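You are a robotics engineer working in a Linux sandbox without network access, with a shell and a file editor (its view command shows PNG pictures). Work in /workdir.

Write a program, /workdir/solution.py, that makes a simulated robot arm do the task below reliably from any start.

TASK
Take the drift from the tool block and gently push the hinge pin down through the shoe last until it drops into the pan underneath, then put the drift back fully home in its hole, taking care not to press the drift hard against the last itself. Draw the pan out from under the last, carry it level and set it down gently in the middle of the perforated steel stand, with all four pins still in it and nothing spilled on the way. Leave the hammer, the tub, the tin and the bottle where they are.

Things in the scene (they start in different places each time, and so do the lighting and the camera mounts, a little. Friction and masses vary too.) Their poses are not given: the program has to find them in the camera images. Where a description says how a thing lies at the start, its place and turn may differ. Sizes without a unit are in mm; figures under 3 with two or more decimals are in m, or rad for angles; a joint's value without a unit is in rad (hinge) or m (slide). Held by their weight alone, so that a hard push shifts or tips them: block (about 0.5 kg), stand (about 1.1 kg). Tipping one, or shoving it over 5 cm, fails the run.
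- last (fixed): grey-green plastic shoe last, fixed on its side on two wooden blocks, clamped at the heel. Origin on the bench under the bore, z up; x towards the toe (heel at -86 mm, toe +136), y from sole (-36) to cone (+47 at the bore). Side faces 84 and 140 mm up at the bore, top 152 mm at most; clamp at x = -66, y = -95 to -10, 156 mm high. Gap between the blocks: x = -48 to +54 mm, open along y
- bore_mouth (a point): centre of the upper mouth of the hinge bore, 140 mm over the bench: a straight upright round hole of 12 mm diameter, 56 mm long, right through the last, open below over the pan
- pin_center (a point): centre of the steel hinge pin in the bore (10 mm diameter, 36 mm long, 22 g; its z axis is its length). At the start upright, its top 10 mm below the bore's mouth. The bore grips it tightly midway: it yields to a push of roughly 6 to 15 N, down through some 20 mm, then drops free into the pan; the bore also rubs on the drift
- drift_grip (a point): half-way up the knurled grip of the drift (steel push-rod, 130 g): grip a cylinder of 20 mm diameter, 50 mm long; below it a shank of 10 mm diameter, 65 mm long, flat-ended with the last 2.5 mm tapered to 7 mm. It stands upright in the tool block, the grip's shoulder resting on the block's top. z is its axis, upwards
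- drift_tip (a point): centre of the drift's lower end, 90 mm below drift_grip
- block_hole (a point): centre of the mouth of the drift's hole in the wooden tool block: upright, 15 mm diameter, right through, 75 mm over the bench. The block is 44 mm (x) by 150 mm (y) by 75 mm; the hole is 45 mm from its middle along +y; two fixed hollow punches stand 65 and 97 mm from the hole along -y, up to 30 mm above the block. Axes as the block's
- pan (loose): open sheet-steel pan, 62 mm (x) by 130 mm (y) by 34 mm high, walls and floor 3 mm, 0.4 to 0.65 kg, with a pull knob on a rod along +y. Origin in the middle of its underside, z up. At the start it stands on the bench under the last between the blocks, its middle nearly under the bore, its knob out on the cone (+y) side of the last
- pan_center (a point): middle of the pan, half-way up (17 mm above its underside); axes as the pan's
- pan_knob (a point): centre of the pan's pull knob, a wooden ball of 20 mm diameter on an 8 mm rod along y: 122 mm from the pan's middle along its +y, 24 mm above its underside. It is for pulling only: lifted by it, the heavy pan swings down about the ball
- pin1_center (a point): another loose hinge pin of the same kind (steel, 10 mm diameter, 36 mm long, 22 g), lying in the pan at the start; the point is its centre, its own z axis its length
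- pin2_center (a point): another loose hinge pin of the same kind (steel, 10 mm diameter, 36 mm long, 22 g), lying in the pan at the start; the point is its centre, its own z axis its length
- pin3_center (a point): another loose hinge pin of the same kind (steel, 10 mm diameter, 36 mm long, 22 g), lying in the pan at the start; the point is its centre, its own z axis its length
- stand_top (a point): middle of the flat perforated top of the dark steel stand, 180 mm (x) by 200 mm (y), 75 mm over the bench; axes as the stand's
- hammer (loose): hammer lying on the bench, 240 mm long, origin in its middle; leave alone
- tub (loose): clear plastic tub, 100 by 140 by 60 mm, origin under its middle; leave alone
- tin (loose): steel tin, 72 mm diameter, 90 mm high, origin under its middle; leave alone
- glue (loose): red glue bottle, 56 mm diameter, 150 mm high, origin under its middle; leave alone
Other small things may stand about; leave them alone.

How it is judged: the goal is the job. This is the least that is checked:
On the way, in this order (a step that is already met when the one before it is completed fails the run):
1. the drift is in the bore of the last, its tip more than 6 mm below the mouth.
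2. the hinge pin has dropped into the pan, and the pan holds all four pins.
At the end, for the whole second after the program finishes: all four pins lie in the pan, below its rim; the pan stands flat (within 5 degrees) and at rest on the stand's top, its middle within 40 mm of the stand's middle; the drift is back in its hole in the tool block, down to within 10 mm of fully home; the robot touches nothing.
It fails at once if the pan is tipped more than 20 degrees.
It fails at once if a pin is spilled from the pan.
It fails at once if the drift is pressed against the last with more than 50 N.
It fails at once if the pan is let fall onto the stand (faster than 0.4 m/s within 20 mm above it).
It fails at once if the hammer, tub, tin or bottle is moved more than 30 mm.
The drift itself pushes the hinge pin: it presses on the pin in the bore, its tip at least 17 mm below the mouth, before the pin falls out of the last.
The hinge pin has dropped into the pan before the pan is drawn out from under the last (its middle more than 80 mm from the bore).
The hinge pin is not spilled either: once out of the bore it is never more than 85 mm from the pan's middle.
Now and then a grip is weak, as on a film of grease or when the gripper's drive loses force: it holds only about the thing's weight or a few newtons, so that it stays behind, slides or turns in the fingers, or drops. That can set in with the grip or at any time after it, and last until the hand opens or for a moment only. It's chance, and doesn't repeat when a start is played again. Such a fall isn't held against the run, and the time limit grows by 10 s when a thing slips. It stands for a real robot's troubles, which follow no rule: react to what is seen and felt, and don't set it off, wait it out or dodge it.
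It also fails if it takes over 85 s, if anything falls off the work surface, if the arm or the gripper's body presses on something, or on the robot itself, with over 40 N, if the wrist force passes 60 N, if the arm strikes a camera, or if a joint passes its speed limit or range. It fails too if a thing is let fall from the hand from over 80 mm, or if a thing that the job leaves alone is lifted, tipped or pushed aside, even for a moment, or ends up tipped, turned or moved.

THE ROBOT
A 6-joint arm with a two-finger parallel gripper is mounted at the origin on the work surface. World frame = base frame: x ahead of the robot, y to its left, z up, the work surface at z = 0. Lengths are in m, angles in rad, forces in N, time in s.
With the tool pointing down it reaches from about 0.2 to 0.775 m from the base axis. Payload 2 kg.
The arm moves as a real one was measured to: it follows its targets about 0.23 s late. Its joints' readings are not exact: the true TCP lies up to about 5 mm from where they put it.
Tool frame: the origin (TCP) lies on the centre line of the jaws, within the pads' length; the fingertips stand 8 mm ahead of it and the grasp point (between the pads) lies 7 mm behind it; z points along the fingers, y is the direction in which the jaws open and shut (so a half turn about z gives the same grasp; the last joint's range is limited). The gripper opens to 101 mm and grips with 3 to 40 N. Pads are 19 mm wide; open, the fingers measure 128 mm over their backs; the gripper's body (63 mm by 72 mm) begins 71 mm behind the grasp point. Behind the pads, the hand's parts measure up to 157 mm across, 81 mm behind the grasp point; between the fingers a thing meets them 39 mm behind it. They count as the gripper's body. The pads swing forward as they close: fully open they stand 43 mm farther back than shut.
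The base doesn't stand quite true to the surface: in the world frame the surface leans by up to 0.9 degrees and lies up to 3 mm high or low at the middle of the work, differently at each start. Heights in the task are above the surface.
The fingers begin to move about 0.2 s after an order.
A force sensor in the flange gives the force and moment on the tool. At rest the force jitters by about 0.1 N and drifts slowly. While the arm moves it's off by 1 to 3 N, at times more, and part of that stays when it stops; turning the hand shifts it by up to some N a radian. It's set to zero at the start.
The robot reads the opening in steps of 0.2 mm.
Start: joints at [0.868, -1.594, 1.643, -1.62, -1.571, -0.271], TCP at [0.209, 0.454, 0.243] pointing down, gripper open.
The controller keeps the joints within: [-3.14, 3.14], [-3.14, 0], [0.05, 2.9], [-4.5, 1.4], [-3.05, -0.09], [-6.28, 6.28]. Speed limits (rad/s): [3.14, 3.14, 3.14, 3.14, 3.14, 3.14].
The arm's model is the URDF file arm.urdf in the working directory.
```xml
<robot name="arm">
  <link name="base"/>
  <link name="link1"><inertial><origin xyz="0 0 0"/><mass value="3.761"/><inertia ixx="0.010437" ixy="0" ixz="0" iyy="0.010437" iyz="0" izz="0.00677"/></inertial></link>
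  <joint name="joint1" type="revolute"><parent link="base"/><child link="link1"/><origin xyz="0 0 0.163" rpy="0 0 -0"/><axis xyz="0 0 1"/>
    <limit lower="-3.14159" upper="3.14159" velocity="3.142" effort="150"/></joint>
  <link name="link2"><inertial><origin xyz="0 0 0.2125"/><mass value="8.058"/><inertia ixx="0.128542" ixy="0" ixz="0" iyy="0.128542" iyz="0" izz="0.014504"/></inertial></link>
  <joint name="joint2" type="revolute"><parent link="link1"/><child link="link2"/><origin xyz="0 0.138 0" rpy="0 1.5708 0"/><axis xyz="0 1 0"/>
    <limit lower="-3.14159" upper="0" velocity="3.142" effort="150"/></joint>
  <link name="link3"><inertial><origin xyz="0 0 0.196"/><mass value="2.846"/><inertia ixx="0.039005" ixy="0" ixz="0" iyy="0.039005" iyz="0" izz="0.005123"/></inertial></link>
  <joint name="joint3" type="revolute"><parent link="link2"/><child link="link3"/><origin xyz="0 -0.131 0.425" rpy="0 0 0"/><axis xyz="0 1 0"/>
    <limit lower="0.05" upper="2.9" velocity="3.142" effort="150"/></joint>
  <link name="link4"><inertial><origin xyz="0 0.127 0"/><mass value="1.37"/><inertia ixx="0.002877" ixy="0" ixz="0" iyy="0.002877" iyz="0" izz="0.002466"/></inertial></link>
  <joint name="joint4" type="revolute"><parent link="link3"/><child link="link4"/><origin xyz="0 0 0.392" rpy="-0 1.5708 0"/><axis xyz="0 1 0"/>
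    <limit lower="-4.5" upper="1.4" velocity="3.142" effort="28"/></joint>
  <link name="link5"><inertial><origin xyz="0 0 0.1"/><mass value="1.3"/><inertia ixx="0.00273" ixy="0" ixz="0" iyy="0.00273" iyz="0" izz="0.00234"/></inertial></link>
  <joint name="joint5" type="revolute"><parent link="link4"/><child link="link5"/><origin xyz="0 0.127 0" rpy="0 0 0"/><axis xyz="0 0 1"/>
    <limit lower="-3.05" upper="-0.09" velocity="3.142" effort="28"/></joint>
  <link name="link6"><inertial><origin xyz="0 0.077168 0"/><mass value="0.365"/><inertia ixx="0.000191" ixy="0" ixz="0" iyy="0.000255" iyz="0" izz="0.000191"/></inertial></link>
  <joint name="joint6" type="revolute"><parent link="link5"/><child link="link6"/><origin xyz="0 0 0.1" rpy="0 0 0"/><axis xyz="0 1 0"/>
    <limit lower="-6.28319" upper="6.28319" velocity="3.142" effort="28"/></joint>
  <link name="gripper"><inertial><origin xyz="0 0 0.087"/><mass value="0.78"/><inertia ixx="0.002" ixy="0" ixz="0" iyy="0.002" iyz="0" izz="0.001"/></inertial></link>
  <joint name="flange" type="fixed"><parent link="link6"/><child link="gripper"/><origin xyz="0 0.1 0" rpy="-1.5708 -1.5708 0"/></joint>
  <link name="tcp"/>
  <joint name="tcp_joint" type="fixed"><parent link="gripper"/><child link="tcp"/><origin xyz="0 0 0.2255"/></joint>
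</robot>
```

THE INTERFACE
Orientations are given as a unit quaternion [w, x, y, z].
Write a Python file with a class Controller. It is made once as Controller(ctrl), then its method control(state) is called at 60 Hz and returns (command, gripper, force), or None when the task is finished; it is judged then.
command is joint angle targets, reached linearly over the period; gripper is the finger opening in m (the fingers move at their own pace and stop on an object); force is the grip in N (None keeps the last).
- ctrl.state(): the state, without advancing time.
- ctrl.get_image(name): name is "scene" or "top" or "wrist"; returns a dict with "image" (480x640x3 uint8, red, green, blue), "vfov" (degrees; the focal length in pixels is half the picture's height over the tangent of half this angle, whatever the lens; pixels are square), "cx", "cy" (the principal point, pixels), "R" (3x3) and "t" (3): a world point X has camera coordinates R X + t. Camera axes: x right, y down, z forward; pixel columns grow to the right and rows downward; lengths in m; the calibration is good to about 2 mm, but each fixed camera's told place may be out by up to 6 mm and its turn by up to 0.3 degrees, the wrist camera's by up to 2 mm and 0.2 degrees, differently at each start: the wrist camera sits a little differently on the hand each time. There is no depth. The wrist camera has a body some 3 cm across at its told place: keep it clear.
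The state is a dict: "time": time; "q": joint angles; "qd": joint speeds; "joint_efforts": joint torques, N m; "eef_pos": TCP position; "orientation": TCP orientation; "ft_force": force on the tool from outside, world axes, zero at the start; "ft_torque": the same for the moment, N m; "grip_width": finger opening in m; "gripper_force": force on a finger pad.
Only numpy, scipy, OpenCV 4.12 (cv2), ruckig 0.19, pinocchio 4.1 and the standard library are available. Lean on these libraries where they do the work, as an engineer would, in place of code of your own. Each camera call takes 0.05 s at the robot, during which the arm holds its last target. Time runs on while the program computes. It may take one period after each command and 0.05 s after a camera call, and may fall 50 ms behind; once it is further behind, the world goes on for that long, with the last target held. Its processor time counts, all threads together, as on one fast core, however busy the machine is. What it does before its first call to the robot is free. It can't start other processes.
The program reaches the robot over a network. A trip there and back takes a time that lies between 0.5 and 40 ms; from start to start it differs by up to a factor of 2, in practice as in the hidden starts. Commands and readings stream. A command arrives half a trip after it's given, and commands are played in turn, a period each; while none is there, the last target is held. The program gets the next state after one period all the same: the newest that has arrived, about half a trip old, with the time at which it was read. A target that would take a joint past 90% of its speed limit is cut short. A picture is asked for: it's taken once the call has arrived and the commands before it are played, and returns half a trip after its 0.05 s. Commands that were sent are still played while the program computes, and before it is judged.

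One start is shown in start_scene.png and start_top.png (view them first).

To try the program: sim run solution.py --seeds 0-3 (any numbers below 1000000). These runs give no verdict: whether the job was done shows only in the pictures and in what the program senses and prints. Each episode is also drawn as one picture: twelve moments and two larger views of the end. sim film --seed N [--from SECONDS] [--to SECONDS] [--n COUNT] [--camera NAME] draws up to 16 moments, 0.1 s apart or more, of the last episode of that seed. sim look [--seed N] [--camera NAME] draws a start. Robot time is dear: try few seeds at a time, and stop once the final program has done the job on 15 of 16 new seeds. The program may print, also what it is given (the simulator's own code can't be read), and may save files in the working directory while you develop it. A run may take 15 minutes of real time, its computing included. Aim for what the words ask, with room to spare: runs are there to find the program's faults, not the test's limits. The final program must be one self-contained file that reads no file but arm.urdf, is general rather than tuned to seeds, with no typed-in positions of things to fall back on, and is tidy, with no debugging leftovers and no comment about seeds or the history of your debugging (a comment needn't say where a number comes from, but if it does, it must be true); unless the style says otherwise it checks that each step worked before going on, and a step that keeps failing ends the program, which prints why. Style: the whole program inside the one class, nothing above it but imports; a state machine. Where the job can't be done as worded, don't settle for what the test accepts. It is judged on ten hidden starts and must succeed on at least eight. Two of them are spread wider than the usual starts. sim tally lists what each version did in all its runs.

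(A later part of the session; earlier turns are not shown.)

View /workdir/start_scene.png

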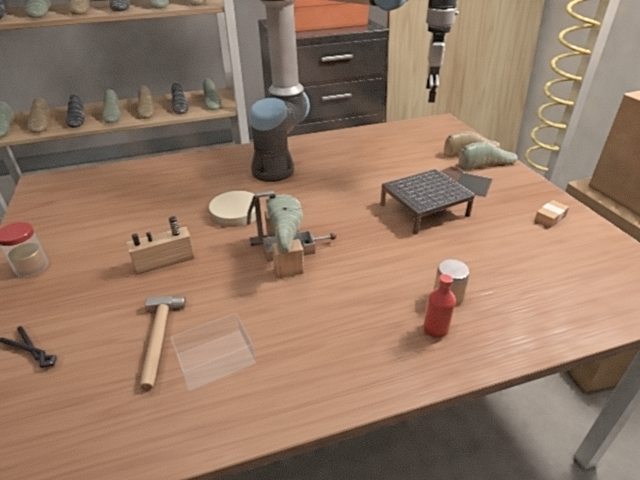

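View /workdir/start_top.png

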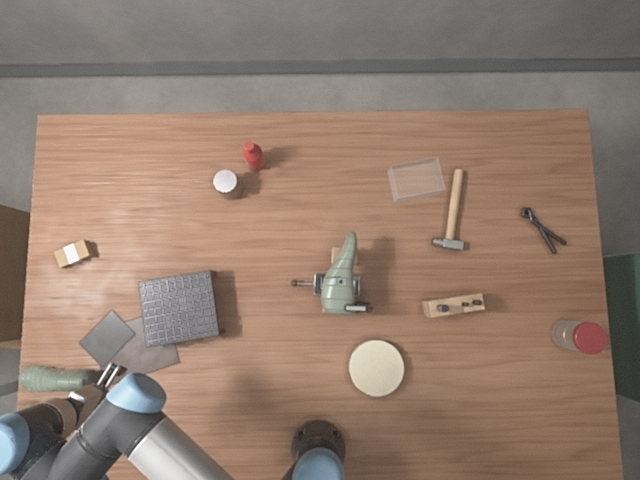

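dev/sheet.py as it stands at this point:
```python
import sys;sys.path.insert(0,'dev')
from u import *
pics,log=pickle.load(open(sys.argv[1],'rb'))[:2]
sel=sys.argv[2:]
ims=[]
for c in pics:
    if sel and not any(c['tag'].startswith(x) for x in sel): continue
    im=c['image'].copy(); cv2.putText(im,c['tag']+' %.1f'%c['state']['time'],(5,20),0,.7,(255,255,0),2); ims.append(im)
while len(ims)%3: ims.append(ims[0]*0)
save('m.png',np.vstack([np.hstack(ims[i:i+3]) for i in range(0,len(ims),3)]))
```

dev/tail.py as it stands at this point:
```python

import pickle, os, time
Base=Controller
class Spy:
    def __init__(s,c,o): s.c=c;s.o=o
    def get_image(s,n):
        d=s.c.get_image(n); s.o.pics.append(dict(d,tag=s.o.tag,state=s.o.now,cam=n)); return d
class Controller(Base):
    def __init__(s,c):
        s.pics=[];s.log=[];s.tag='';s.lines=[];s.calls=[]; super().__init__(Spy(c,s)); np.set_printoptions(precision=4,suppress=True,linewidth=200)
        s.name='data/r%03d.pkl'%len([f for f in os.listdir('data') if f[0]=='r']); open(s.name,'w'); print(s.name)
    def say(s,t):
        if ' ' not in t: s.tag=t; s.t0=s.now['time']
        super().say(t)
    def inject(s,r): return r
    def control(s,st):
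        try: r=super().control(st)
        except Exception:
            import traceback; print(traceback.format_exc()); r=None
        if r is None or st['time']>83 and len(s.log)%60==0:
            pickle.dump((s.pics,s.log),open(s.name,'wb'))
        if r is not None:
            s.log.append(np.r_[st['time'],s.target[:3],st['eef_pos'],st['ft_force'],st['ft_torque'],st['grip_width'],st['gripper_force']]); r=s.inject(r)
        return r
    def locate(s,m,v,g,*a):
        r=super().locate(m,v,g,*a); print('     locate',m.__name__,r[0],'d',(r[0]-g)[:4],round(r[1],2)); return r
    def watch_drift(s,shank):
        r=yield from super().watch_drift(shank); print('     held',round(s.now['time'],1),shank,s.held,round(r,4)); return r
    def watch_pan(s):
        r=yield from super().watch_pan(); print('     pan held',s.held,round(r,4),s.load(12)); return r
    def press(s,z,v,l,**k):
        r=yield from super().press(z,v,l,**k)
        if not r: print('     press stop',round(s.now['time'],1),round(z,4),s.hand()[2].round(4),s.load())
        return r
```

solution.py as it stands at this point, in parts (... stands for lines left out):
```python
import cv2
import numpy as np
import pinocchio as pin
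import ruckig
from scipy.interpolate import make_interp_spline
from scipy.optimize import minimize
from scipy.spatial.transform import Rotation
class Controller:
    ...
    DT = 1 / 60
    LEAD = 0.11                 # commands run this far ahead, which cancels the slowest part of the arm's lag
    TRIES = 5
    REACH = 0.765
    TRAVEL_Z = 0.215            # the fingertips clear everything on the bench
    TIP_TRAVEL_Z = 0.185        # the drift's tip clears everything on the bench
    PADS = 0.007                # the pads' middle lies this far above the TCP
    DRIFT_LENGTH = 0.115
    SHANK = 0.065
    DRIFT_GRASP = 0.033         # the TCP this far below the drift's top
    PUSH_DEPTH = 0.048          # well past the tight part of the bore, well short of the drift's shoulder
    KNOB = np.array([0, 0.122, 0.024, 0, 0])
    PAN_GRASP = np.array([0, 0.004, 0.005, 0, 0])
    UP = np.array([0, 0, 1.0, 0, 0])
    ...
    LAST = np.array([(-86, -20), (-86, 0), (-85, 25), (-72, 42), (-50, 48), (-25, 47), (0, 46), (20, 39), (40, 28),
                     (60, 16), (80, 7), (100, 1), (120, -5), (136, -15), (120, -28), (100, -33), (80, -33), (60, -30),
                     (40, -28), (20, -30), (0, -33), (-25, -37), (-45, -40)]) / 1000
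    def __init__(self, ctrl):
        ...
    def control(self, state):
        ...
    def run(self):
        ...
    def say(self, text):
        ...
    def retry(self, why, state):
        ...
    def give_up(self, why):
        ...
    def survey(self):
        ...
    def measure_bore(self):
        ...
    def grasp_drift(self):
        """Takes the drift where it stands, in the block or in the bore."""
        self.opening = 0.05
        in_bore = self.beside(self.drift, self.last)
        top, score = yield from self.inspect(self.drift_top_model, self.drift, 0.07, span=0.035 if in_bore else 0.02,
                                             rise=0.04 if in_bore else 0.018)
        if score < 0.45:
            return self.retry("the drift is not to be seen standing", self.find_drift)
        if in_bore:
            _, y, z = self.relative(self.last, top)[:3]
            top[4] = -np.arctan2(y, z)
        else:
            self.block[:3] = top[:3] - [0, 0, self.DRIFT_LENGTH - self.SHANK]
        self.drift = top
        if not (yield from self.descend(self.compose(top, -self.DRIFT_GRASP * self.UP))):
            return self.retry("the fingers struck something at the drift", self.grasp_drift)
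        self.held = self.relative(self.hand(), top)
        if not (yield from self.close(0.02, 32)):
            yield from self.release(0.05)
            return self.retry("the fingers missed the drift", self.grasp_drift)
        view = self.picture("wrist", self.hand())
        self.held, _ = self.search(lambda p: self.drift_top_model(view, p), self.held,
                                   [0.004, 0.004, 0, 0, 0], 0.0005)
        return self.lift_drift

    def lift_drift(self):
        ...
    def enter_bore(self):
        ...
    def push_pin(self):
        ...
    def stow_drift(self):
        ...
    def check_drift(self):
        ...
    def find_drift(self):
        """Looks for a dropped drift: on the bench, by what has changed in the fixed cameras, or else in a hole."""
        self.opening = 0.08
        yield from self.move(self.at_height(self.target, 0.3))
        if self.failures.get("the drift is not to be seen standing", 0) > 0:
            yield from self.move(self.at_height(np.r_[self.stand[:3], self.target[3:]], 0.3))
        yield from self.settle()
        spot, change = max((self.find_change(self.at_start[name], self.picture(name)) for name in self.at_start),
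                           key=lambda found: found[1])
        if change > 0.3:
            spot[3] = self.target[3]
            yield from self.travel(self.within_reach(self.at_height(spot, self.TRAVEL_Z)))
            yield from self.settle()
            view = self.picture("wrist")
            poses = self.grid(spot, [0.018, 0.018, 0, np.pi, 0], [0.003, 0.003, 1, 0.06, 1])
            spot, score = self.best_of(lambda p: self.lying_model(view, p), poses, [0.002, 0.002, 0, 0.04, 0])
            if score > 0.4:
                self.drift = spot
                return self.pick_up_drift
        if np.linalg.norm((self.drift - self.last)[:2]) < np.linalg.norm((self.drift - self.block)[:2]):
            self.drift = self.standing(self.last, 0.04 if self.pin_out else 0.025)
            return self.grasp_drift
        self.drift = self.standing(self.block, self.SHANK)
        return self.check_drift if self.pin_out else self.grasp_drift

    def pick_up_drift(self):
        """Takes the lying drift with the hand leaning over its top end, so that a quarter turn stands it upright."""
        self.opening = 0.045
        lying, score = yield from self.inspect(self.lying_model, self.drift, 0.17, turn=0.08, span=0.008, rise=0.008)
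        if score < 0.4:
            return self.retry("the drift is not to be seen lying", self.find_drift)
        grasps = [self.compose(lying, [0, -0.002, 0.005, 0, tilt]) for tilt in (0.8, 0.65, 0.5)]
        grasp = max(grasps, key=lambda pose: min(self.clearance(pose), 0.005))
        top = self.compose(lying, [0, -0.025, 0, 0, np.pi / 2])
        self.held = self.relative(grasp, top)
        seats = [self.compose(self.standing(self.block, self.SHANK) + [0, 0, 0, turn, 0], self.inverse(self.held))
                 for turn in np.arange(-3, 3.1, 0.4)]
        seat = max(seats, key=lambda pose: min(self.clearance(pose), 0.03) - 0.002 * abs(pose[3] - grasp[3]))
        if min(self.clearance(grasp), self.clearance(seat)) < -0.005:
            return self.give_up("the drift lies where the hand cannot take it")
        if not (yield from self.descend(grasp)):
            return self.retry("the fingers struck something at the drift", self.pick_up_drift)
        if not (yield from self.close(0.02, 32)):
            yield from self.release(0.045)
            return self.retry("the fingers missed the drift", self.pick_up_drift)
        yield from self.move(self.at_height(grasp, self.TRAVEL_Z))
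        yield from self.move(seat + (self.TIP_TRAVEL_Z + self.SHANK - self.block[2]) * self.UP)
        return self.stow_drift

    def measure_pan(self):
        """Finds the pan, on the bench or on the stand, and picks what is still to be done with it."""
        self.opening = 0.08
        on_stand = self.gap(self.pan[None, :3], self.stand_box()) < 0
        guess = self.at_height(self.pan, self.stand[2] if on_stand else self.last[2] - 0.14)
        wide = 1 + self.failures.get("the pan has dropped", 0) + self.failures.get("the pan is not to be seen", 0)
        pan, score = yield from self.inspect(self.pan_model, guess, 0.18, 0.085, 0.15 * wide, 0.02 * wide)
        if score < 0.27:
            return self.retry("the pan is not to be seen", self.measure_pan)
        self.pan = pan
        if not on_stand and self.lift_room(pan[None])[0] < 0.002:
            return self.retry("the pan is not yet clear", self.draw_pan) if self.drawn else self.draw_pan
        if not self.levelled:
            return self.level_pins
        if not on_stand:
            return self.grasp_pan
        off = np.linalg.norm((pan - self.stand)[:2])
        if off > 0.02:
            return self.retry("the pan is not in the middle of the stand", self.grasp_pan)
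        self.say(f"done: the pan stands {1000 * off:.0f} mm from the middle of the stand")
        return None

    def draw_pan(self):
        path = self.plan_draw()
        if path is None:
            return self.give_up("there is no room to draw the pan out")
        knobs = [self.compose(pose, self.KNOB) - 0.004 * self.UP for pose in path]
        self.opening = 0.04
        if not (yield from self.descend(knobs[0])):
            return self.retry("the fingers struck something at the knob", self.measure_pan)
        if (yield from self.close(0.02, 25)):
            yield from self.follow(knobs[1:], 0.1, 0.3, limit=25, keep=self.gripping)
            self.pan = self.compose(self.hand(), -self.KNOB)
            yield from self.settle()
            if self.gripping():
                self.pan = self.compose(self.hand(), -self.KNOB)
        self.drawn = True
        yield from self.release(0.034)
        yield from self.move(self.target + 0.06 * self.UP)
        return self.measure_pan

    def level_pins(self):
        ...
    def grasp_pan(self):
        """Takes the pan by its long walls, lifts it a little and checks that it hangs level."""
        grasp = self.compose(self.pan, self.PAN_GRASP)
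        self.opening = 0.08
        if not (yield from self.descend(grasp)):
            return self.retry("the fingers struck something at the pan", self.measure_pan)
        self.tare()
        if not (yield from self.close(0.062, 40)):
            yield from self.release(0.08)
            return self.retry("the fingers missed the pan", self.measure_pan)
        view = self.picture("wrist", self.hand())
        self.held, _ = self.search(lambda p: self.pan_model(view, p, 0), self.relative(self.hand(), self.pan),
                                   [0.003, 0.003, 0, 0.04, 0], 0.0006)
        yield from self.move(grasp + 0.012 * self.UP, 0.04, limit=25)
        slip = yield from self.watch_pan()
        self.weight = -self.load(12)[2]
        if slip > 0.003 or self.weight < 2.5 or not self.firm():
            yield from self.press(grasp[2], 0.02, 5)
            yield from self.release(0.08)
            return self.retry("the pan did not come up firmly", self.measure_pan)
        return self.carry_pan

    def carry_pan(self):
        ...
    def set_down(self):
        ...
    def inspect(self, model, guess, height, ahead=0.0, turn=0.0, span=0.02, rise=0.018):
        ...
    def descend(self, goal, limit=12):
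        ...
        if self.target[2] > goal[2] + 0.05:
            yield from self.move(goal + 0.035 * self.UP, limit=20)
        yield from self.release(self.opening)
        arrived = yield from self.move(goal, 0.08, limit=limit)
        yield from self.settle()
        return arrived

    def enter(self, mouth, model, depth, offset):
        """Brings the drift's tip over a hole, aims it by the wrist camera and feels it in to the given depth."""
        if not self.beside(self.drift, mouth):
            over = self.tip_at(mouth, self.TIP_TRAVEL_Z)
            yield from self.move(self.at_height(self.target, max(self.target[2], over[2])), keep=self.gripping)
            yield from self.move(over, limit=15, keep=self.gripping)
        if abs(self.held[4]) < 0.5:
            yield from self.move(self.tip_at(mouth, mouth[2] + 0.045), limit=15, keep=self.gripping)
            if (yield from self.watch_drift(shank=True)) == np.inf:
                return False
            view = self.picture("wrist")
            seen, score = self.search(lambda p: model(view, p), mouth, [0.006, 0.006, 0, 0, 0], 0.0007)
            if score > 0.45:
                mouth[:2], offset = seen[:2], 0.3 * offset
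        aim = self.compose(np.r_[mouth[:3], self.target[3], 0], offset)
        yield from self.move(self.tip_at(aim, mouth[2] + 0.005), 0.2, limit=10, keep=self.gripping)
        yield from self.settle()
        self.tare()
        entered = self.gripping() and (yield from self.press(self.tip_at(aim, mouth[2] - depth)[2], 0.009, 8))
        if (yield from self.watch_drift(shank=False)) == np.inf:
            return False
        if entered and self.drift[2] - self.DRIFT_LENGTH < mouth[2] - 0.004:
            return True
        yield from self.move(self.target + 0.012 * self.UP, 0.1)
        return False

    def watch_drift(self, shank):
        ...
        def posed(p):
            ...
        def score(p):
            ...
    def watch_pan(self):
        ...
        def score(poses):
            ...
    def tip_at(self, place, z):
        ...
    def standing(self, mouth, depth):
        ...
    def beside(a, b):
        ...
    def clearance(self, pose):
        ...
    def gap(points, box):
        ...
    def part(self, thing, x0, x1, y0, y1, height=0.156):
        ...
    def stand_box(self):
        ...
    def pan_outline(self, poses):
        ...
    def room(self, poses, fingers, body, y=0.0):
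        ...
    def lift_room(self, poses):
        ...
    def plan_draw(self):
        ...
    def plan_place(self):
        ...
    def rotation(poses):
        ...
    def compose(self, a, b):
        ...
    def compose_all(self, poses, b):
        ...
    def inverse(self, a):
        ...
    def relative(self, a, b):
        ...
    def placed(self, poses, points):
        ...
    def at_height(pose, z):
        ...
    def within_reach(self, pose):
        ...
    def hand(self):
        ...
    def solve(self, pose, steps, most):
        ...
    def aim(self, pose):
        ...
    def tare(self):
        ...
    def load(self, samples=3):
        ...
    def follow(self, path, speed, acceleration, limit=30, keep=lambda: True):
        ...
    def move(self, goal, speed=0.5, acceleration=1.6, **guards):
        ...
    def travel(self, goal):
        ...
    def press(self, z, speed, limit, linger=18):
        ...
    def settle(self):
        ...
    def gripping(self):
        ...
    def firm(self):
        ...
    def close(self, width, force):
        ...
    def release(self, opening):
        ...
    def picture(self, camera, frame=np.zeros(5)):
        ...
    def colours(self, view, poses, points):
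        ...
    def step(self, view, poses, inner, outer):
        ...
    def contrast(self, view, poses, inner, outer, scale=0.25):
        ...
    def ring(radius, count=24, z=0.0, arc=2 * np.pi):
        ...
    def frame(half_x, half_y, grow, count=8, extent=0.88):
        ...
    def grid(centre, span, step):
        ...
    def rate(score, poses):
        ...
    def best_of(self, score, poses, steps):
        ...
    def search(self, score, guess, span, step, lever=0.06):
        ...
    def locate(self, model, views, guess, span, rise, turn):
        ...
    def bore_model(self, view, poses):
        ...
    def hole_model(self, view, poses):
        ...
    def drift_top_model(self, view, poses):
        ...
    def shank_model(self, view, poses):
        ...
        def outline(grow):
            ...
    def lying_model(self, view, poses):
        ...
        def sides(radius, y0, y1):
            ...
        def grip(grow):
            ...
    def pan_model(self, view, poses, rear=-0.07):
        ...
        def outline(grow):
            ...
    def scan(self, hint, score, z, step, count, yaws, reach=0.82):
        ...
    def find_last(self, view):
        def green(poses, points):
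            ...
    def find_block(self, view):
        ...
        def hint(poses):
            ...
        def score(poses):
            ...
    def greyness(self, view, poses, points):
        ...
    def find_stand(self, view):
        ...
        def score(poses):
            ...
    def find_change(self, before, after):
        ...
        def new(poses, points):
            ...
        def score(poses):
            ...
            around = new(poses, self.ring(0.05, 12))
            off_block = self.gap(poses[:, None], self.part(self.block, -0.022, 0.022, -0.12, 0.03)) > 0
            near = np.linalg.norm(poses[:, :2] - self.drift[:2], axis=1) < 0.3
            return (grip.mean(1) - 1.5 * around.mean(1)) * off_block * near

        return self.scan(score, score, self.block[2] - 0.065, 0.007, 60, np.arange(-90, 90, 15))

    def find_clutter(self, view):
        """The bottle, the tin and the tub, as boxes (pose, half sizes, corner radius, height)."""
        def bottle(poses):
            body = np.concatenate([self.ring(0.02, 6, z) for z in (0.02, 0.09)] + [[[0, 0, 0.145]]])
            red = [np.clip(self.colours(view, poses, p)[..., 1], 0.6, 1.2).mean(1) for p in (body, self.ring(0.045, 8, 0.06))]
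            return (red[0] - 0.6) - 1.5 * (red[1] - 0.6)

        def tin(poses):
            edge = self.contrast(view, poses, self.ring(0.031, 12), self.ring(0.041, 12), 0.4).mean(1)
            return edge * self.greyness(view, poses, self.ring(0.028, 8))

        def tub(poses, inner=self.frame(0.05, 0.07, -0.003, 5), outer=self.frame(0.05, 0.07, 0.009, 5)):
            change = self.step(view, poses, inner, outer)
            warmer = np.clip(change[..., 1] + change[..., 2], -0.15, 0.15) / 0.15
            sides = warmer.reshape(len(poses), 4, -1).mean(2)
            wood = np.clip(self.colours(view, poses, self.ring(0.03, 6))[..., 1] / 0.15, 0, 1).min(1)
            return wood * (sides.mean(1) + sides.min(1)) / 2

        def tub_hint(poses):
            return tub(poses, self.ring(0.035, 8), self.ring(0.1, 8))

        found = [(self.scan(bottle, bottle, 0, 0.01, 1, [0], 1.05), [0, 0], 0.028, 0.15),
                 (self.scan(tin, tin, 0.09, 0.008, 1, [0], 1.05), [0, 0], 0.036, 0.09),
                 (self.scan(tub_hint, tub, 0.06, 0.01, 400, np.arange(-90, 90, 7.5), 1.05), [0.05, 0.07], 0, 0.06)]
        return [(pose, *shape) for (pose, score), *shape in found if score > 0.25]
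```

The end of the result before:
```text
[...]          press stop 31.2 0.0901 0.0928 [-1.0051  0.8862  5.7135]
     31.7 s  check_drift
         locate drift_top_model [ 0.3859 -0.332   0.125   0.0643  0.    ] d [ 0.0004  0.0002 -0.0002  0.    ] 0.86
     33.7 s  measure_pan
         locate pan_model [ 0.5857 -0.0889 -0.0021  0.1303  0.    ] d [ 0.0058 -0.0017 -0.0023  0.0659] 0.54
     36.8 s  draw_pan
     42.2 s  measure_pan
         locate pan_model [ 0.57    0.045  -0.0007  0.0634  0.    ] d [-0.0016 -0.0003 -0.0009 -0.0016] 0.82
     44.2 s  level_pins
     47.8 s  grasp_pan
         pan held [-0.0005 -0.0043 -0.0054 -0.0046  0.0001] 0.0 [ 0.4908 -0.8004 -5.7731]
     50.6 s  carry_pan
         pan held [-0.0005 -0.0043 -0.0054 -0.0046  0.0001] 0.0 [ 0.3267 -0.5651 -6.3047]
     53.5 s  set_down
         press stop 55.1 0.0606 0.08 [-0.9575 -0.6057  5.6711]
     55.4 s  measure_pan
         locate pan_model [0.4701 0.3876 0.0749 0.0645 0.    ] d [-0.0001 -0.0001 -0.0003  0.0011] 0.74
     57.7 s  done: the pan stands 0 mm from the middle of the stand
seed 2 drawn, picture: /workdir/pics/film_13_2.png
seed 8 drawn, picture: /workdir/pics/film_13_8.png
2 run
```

```bash
cd /workdir; sed -i 's/self.pan_model, guess, 0.18, 0.085, 0.15 \* wide, 0.02 \* wide)/self.pan_model, guess, 0.18, 0.085, 0.1 + 0.1 * wide,\n                                             0.01 + 0.015 * wide)/' solution.py
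python3 - <<'E'
t=open('dev/tail.py').read()
t=t.replace("""        s.name='data/r%03d.pkl'%len([f for f in os.listdir('data') if f[0]=='r']); open(s.name,'w'); print(s.name)
""","""        for k in range(999):
            s.name='data/r%03d.pkl'%k
            try: open(s.name,'x'); break
            except FileExistsError: pass
        print(s.name)
""")
open('dev/tail.py','w').write(t)
E
cat > dev/inj1.py <<'E'
def inject(s,r):
    q,w,F=r; t=s.now['time']-s.t0
    if not hasattr(s,'fs'): s.fs=0; print('MODE',MODE)
    tag,delay,kind=MODE
    if s.fs==0 and s.tag==tag and t>delay: s.fs=1; s.ft=s.now['time']; print('     INJECT',s.ft)
    if s.fs==1:
        if w>0: s.fs=2
        elif kind=='weak': F=3.0
        elif kind=='loose': w=s.width+.0004
        elif kind=='drop':
            w=s.width+.003
            if s.now['time']>s.ft+.45: s.fs=2
    return q,w,F
Controller.inject=inject
E
cat > dev/fault.sh <<'E'
cd /workdir; (cat solution.py dev/tail.py dev/inj1.py; echo "MODE=('$2',$3,'$4')") > dev/f_$1.py; sim run dev/f_$1.py --seeds $1 | grep -v "held .* False.* 0.000.$" 
E
bash dev/fault.sh 6 push_pin 0 loose; bash dev/fault.sh 7 stow_drift 1.0 drop
```

```text
seed 6: ran (60.18 s, 0.44 s of it while the program computed)
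  peaks (forces smoothed over 0.04 s; joint_speed as a share of its limit): {'wrist_N': 9.1, 'joint_speed': 0.45}
  printed:
    data/r009.pkl
      0.0 s  survey
    MODE ('push_pin', 0, 'loose')
      0.0 s  measure_bore
         locate bore_model [ 0.5587 -0.1549  0.1437 -0.1195  0.    ] d [0.0011 0.0085 0.0037 0.    ] 0.85
      3.2 s  grasp_drift
         locate drift_top_model [ 0.5117 -0.3927  0.1265 -0.1195  0.    ] d [ 0.0032 -0.0007 -0.0022  0.    ] 0.83
      7.9 s  lift_drift
      9.6 s  enter_bore
         held 11.5 True [ 0.0005 -0.0003  0.0332  0.     -0.002 ] 0.0004
     14.0 s  push_pin
         INJECT 14.0667
         held 17.2 False [ 0.0005 -0.0003  0.0514  0.     -0.002 ] 0.0187
     18.9 s  the drift is 47 mm deep, pushed with up to 8 N
     19.4 s  the drift slid in the fingers
     19.4 s  grasp_drift
         locate drift_top_model [ 0.5598 -0.15    0.2169 -0.1196  0.    ] d [0.0011 0.0047 0.0056 0.    ] 0.75
     24.0 s  lift_drift
         held 24.9 False [ 0.0006  0.0002  0.0327  0.     -0.0001] 0.0
         held 25.7 False [ 0.0006  0.0002  0.0327  0.     -0.0001] 0.0
     25.7 s  stow_drift
         held 27.8 True [0.0005 0.0001 0.0327 0.     0.005 ] 0.0
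         press stop 32.2 0.0911 0.0949 [-0.8515  0.7438  5.7103]
     32.6 s  check_drift
         locate drift_top_model [ 0.5118 -0.3932  0.1261 -0.1195  0.    ] d [ 0.0008 -0.0004 -0.0004  0.    ] 0.83
     34.6 s  measure_pan
         locate pan_model [ 0.5644 -0.1524  0.0025 -0.0595  0.    ] d [ 0.0057  0.0025 -0.0012  0.06  ] 0.53
     37.6 s  draw_pan
     43.0 s  measure_pan
         locate pan_model [ 0.5721 -0.0161  0.0035 -0.0601  0.    ] d [-0.0008  0.0011 -0.0002 -0.0005] 0.8
     45.0 s  level_pins
     48.5 s  grasp_pan
         pan held [ 0.0008 -0.0046 -0.0054 -0.0005  0.0002] 0.0 [-0.099  -0.1309 -6.4359]
     51.4 s  carry_pan
         pan held [ 0.0008 -0.0046 -0.0054 -0.0005  0.0002] 0.0 [ 0.1061 -0.1722 -5.7813]
     54.6 s  set_down
         press stop 56.2 0.0641 0.084 [-1.3016 -0.3551  6.3616]
     56.6 s  measure_pan
         locate pan_model [ 0.6636  0.2665  0.078  -0.0585  0.    ] d [-0.0006 -0.0002 -0.0008  0.0016] 0.74
     58.8 s  done: the pan stands 1 mm from the middle of the stand
seed 6 drawn, picture: /workdir/pics/film_14_6.png
1 run
seed 7: ran (27.07 s, 0.45 s of it while the program computed)
  peaks (forces smoothed over 0.04 s; joint_speed as a share of its limit): {'wrist_N': 5.22, 'joint_speed': 0.41}
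  printed:
    data/r010.pkl
      0.0 s  survey
    MODE ('stow_drift', 1.0, 'drop')
      0.0 s  measure_bore
         locate bore_model [ 0.5974 -0.0536  0.1413 -0.1701  0.    ] d [-0.0028  0.0077  0.0013  0.    ] 0.68
      3.3 s  grasp_drift
         locate drift_top_model [ 0.3727 -0.4485  0.1187 -0.1701  0.    ] d [ 0.0042 -0.0049 -0.0076  0.    ] 0.8
      8.5 s  lift_drift
     10.1 s  enter_bore
         held 12.5 True [-0.0003 -0.0003  0.0328  0.      0.0062] 0.0001
     15.0 s  push_pin
     18.2 s  the drift is 48 mm deep, pushed with up to 6 N
     18.2 s  lift_drift
     19.9 s  stow_drift
         INJECT 20.9
         held 22.1 True [-0.0003 -0.0003  0.0325  0.      0.0062] inf
     22.1 s  the drift has dropped
     22.1 s  find_drift
     23.8 s  pick_up_drift
         locate lying_model [ 0.3831 -0.3805  0.0107 -0.6443  0.    ] d [0.     0.0019 0.007  0.0059] 0.89
     25.7 s  giving up: the drift lies where the hand cannot take it
seed 7 drawn, picture: /workdir/pics/film_15_7.png
1 run
```

```bash
cd /workdir; python3 dev/sheet.py data/r010.pkl find pick; sim film --seed 7 --from 20.8 --to 23 --n 12 --camera scene
```

View /workdir/m.png

```text
picture: /workdir/pics/part_0_7.png
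```

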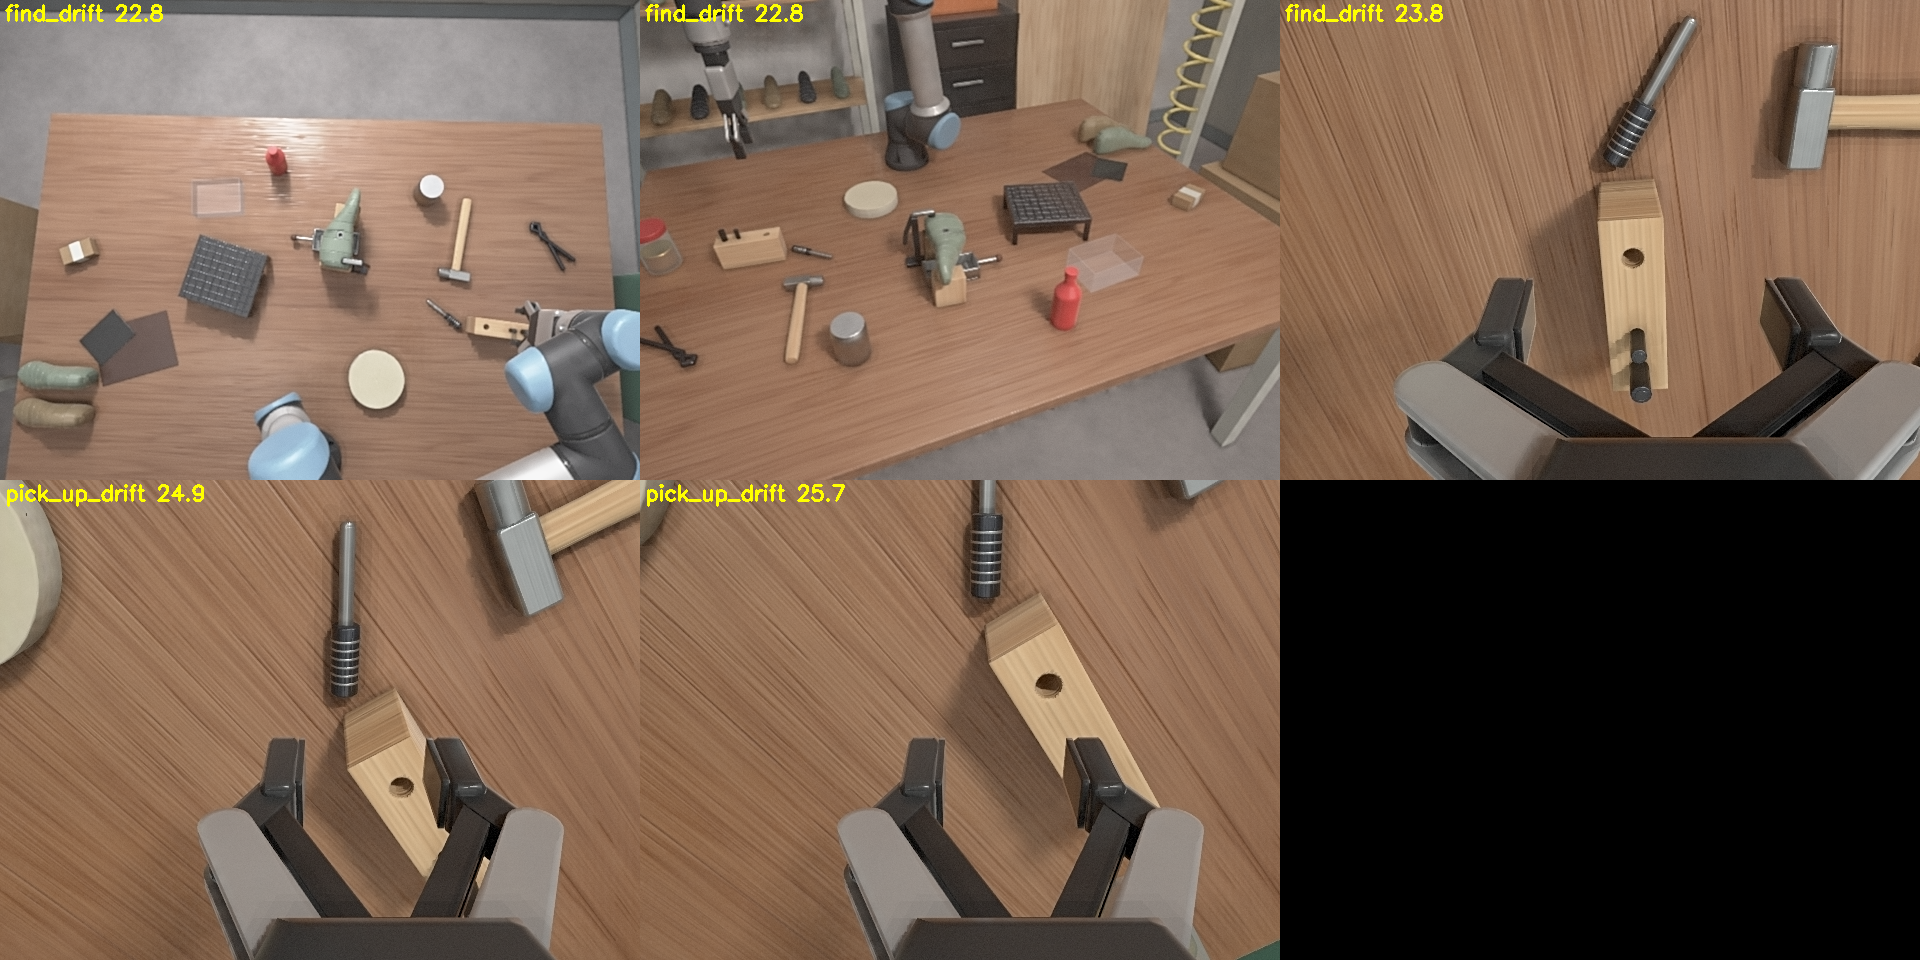

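```bash
cd /workdir; python3 - <<'E'
s=open('solution.py').read()
def rep(a,b):
    global s
    assert s.count(a)==1,(s.count(a),a)
    s=s.replace(a,b)
def between(a,b,new):
    global s
    i=s.index(a);j=s.index(b,i); s=s[:i]+new+s[j:]
between('    def pick_up_drift','    def measure_pan','''    def pick_up_drift(self):
        """Takes the lying drift with the hand leaning over its top end, so that a quarter turn stands it upright."""
        self.opening = 0.04
        lying, score = yield from self.inspect(self.lying_model, self.drift, 0.17, ahead=0.04, turn=0.12,
                                               span=0.015, rise=0.012)
        if score < 0.4:
            return self.retry("the drift is not to be seen lying", self.find_drift)
        self.drift = lying
        grasp = self.compose(lying, self.LYING_GRASP)
        if self.clearance(grasp) < 0.003:
            return self.retry("there is no room to lean over the drift", self.shift_drift)
        self.held = self.relative(grasp, self.compose(lying, [0, -0.025, 0, 0, np.pi / 2]))
        seats = [self.compose(self.standing(self.block, self.SHANK) + [0, 0, 0, turn, 0], self.inverse(self.held))
                 for turn in np.arange(-3, 3.1, 0.4)]
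        seat = max(seats, key=lambda pose: min(self.clearance(pose), 0.03) - 0.002 * abs(pose[3] - grasp[3]))
        if not (yield from self.take(grasp, 0.02, 32)):
            return self.retry("the fingers missed the lying drift", self.pick_up_drift)
        yield from self.move(self.at_height(grasp, self.TRAVEL_Z))
        yield from self.move(seat + (self.TIP_TRAVEL_Z + self.SHANK - self.block[2]) * self.UP)
        self.drift = self.compose(self.target, self.held)
        return self.stow_drift

    def shift_drift(self):
        """Moves the lying drift to the nearest bare patch of bench with room to lean over it."""
        grasps = [self.compose(self.drift, [0, y, 0.002, 0, tilt]) for tilt in (0, -0.3) for y in (0.005, 0.018)]
        grasp = max(grasps, key=lambda pose: min(self.clearance(pose), 0.005))
        places = self.grid(self.drift, [0.2, 0.2, 0, 3, 0], [0.025, 0.025, 1, 0.75, 1])
        places = places[self.bare(places) & (np.abs(places[:, 3] - self.last[3]) < np.pi)]
        places = places[np.argsort(np.linalg.norm((places - self.drift) * [1, 1, 1, 0.05, 1], axis=1))]
        place = next((p for p in places[:200] if self.clearance(self.compose(p, self.LYING_GRASP)) > 0.015), None)
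        if place is None or self.clearance(grasp) < -0.012:
            return self.give_up("the drift lies where the hand cannot take it")
        if not (yield from self.take(grasp, 0.02, 32)):
            return self.retry("the fingers missed the lying drift", self.pick_up_drift)
        goal = self.compose(place, self.relative(self.drift, grasp))
        yield from self.move(self.at_height(grasp, self.TIP_TRAVEL_Z))
        yield from self.descend(goal + 0.003 * self.UP)
        yield from self.release(0.04)
        self.drift = place
        return self.pick_up_drift

''')
rep("    UP = np","    LYING_GRASP = np.array([0, -0.002, 0.005, 0, np.pi / 4])\n    UP = np")
rep('''    def enter(self, mouth''','''    def take(self, grasp, width, force):
        """Comes down on a thing and grips it; False, with the fingers open again, if that did not work."""
        opening = self.opening
        if not (yield from self.descend(grasp)):
            return False
        self.tare()
        if not (yield from self.close(width, force)):
            yield from self.release(opening)
            return False
        return True

    def enter(self, mouth''')
between('''        if not (yield from self.descend(self.compose(top, -self.DRIFT''','''        view = self.picture("wrist", self.hand())''','''        if not (yield from self.take(self.compose(top, -self.DRIFT_GRASP * self.UP), 0.02, 32)):
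            return self.retry("the fingers missed the drift", self.grasp_drift)
''')
rep("lambda p: self.drift_top_model(view, p), self.held,\n","lambda p: self.drift_top_model(view, p), self.DRIFT_GRASP * self.UP,\n")
between('''        if not (yield from self.descend(knobs[0]))''','''        self.drawn = True''','''        if not (yield from self.take(knobs[0], 0.02, 25)):
            return self.retry("the fingers missed the knob", self.measure_pan)
        yield from self.follow(knobs[1:], 0.1, 0.3, limit=25, keep=self.gripping)
        self.pan = self.compose(self.hand(), -self.KNOB)
        yield from self.settle()
        if self.gripping():
            self.pan = self.compose(self.hand(), -self.KNOB)
''')
between('''        if not (yield from self.descend(grasp)):
            return self.retry("the fingers struck something at the pan"''','''            return self.retry("the fingers missed the pan"''','''        if not (yield from self.take(grasp, 0.062, 40)):
''')
rep('''    def find_clutter''','''    def bare(self, poses):
        """Whether the bench showed its own colour at the start all over a lying drift's place."""
        view = self.at_start["top"]
        patch = self.grid([0, 0.015, -0.01], [0.045, 0.09, 0], [0.015, 0.015, 1])
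        redness = self.colours(view, poses, patch)[..., 1]
        return np.abs(redness - np.median(redness)).max(1) < 0.2

    def find_clutter''')
rep("            spot[3] = self.target[3]\n","            spot[3] = self.last[3]\n")
rep("self.grid(spot, [0.018, 0.018, 0, np.pi, 0], [0.003, 0.003, 1, 0.06, 1])","self.grid(spot, [0.024, 0.024, 0, np.pi, 0], [0.003, 0.003, 1, 0.06, 1])")
rep('''            yield from self.travel(self.within_reach(self.at_height(spot, self.TRAVEL_Z)))''','''            yield from self.travel(self.within_reach(self.compose(spot, [0, 0.02, 0.25, 0, 0])))''')
open('solution.py','w').write(s)
E
bash dev/fault.sh 7 stow_drift 1.0 drop
```

```text
seed 7: ran (89.11 s, 0.58 s of it while the program computed)
  peaks (forces smoothed over 0.04 s; joint_speed as a share of its limit): {'wrist_N': 10.0, 'joint_speed': 0.56}
  printed:
    data/r011.pkl
      0.0 s  survey
    MODE ('stow_drift', 1.0, 'drop')
      0.0 s  measure_bore
         locate bore_model [ 0.5974 -0.0536  0.1414 -0.1701  0.    ] d [-0.0028  0.0078  0.0014  0.    ] 0.68
      3.1 s  grasp_drift
         locate drift_top_model [ 0.3727 -0.4485  0.1185 -0.1701  0.    ] d [ 0.0042 -0.0049 -0.0079  0.    ] 0.81
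      8.2 s  lift_drift
         held 9.9 False [-0.0003  0.      0.033   0.      0.    ] 0.0
      9.9 s  enter_bore
         held 12.2 True [-0.0003 -0.0001  0.0331  0.      0.006 ] 0.0001
     14.7 s  push_pin
         held 17.9 False [-0.0003 -0.0002  0.0384  0.      0.006 ] 0.0055
         held 18.7 False [-0.0003 -0.0002  0.0384  0.      0.006 ] 0.0
     18.7 s  the drift is 48 mm deep, pushed with up to 6 N
     19.2 s  the drift slid in the fingers
     19.2 s  grasp_drift
         locate drift_top_model [ 0.5972 -0.0494  0.2041 -0.1702  0.    ] d [-0.0004  0.0041 -0.0047  0.    ] 0.66
     23.8 s  lift_drift
         held 24.7 False [-0.0043  0.0071  0.0135  0.      0.    ] 0.0195
     26.1 s  the drift did not come up firmly
     26.1 s  grasp_drift
         locate drift_top_model [ 0.597  -0.0537  0.1905 -0.1701  0.    ] d [ 0.003  -0.0107 -0.0111  0.    ] 0.67
     30.7 s  lift_drift
         held 31.6 False [-0.0004  0.0002  0.033   0.      0.    ] 0.0
         held 32.4 False [-0.0004  0.0002  0.033   0.      0.    ] 0.0
     32.4 s  stow_drift
         INJECT 33.3667
         held 34.7 True [-0.0004  0.0002  0.033   0.      0.    ] inf
     34.7 s  the drift has dropped
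     34.7 s  find_drift
     36.2 s  pick_up_drift
         locate lying_model [ 0.4099 -0.3831  0.0094 -0.5466  0.    ] d [ 0.      0.0012  0.0058 -0.0016] 0.89
     38.1 s  there is no room to lean over the drift
     38.1 s  shift_drift
     45.5 s  pick_up_drift
         locate lying_model [ 0.4102 -0.3321  0.0126 -1.3011  0.    ] d [ 0.0003  0.001   0.0033 -0.0045] 0.92
     53.4 s  stow_drift
         press stop 55.1 0.1525 0.1619 [0.1912 0.6494 8.0938]
         held 55.2 False [-0.     -0.0198  0.0127  0.      0.7854] 0.0
     55.5 s  the drift did not enter its hole
     55.5 s  stow_drift
         held 57.7 False [-0.     -0.0198  0.0127  0.      0.7854] 0.0
         press stop 59.3 0.0925 0.0977 [0.29   0.4333 5.1175]
     59.7 s  check_drift
         locate drift_top_model [ 0.3722 -0.4495  0.1187 -0.1701  0.    ] d [-0.0005 -0.001   0.0001  0.    ] 0.82
     62.8 s  measure_pan
         locate pan_model [ 0.5976 -0.0441 -0.003  -0.062   0.    ] d [ 0.0003  0.0095 -0.0045  0.1082] 0.52
     66.2 s  draw_pan
     72.3 s  measure_pan
         locate pan_model [ 0.6122  0.0819  0.0013 -0.1438  0.    ] d [-0.0004 -0.0002 -0.0001  0.0061] 0.79
     74.3 s  level_pins
     77.9 s  grasp_pan
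         pan held [-0.0002 -0.0042 -0.0054 -0.0016 -0.0001] 0.0 [-0.1046  0.0725 -7.6836]
     81.3 s  carry_pan
         pan held [-0.0002 -0.0042 -0.0054 -0.0016 -0.0001] 0.0 [-0.3973  0.4527 -7.2928]
     83.7 s  set_down
         press stop 85.1 0.0618 0.0829 [-1.276  -0.8697  7.2528]
     85.4 s  measure_pan
         locate pan_model [ 0.4836  0.2661  0.0774 -0.1465  0.    ] d [-0.0001 -0.0004  0.001  -0.0027] 0.65
     87.7 s  done: the pan stands 0 mm from the middle of the stand
seed 7 drawn, picture: /workdir/pics/film_16_7.png
1 run
```

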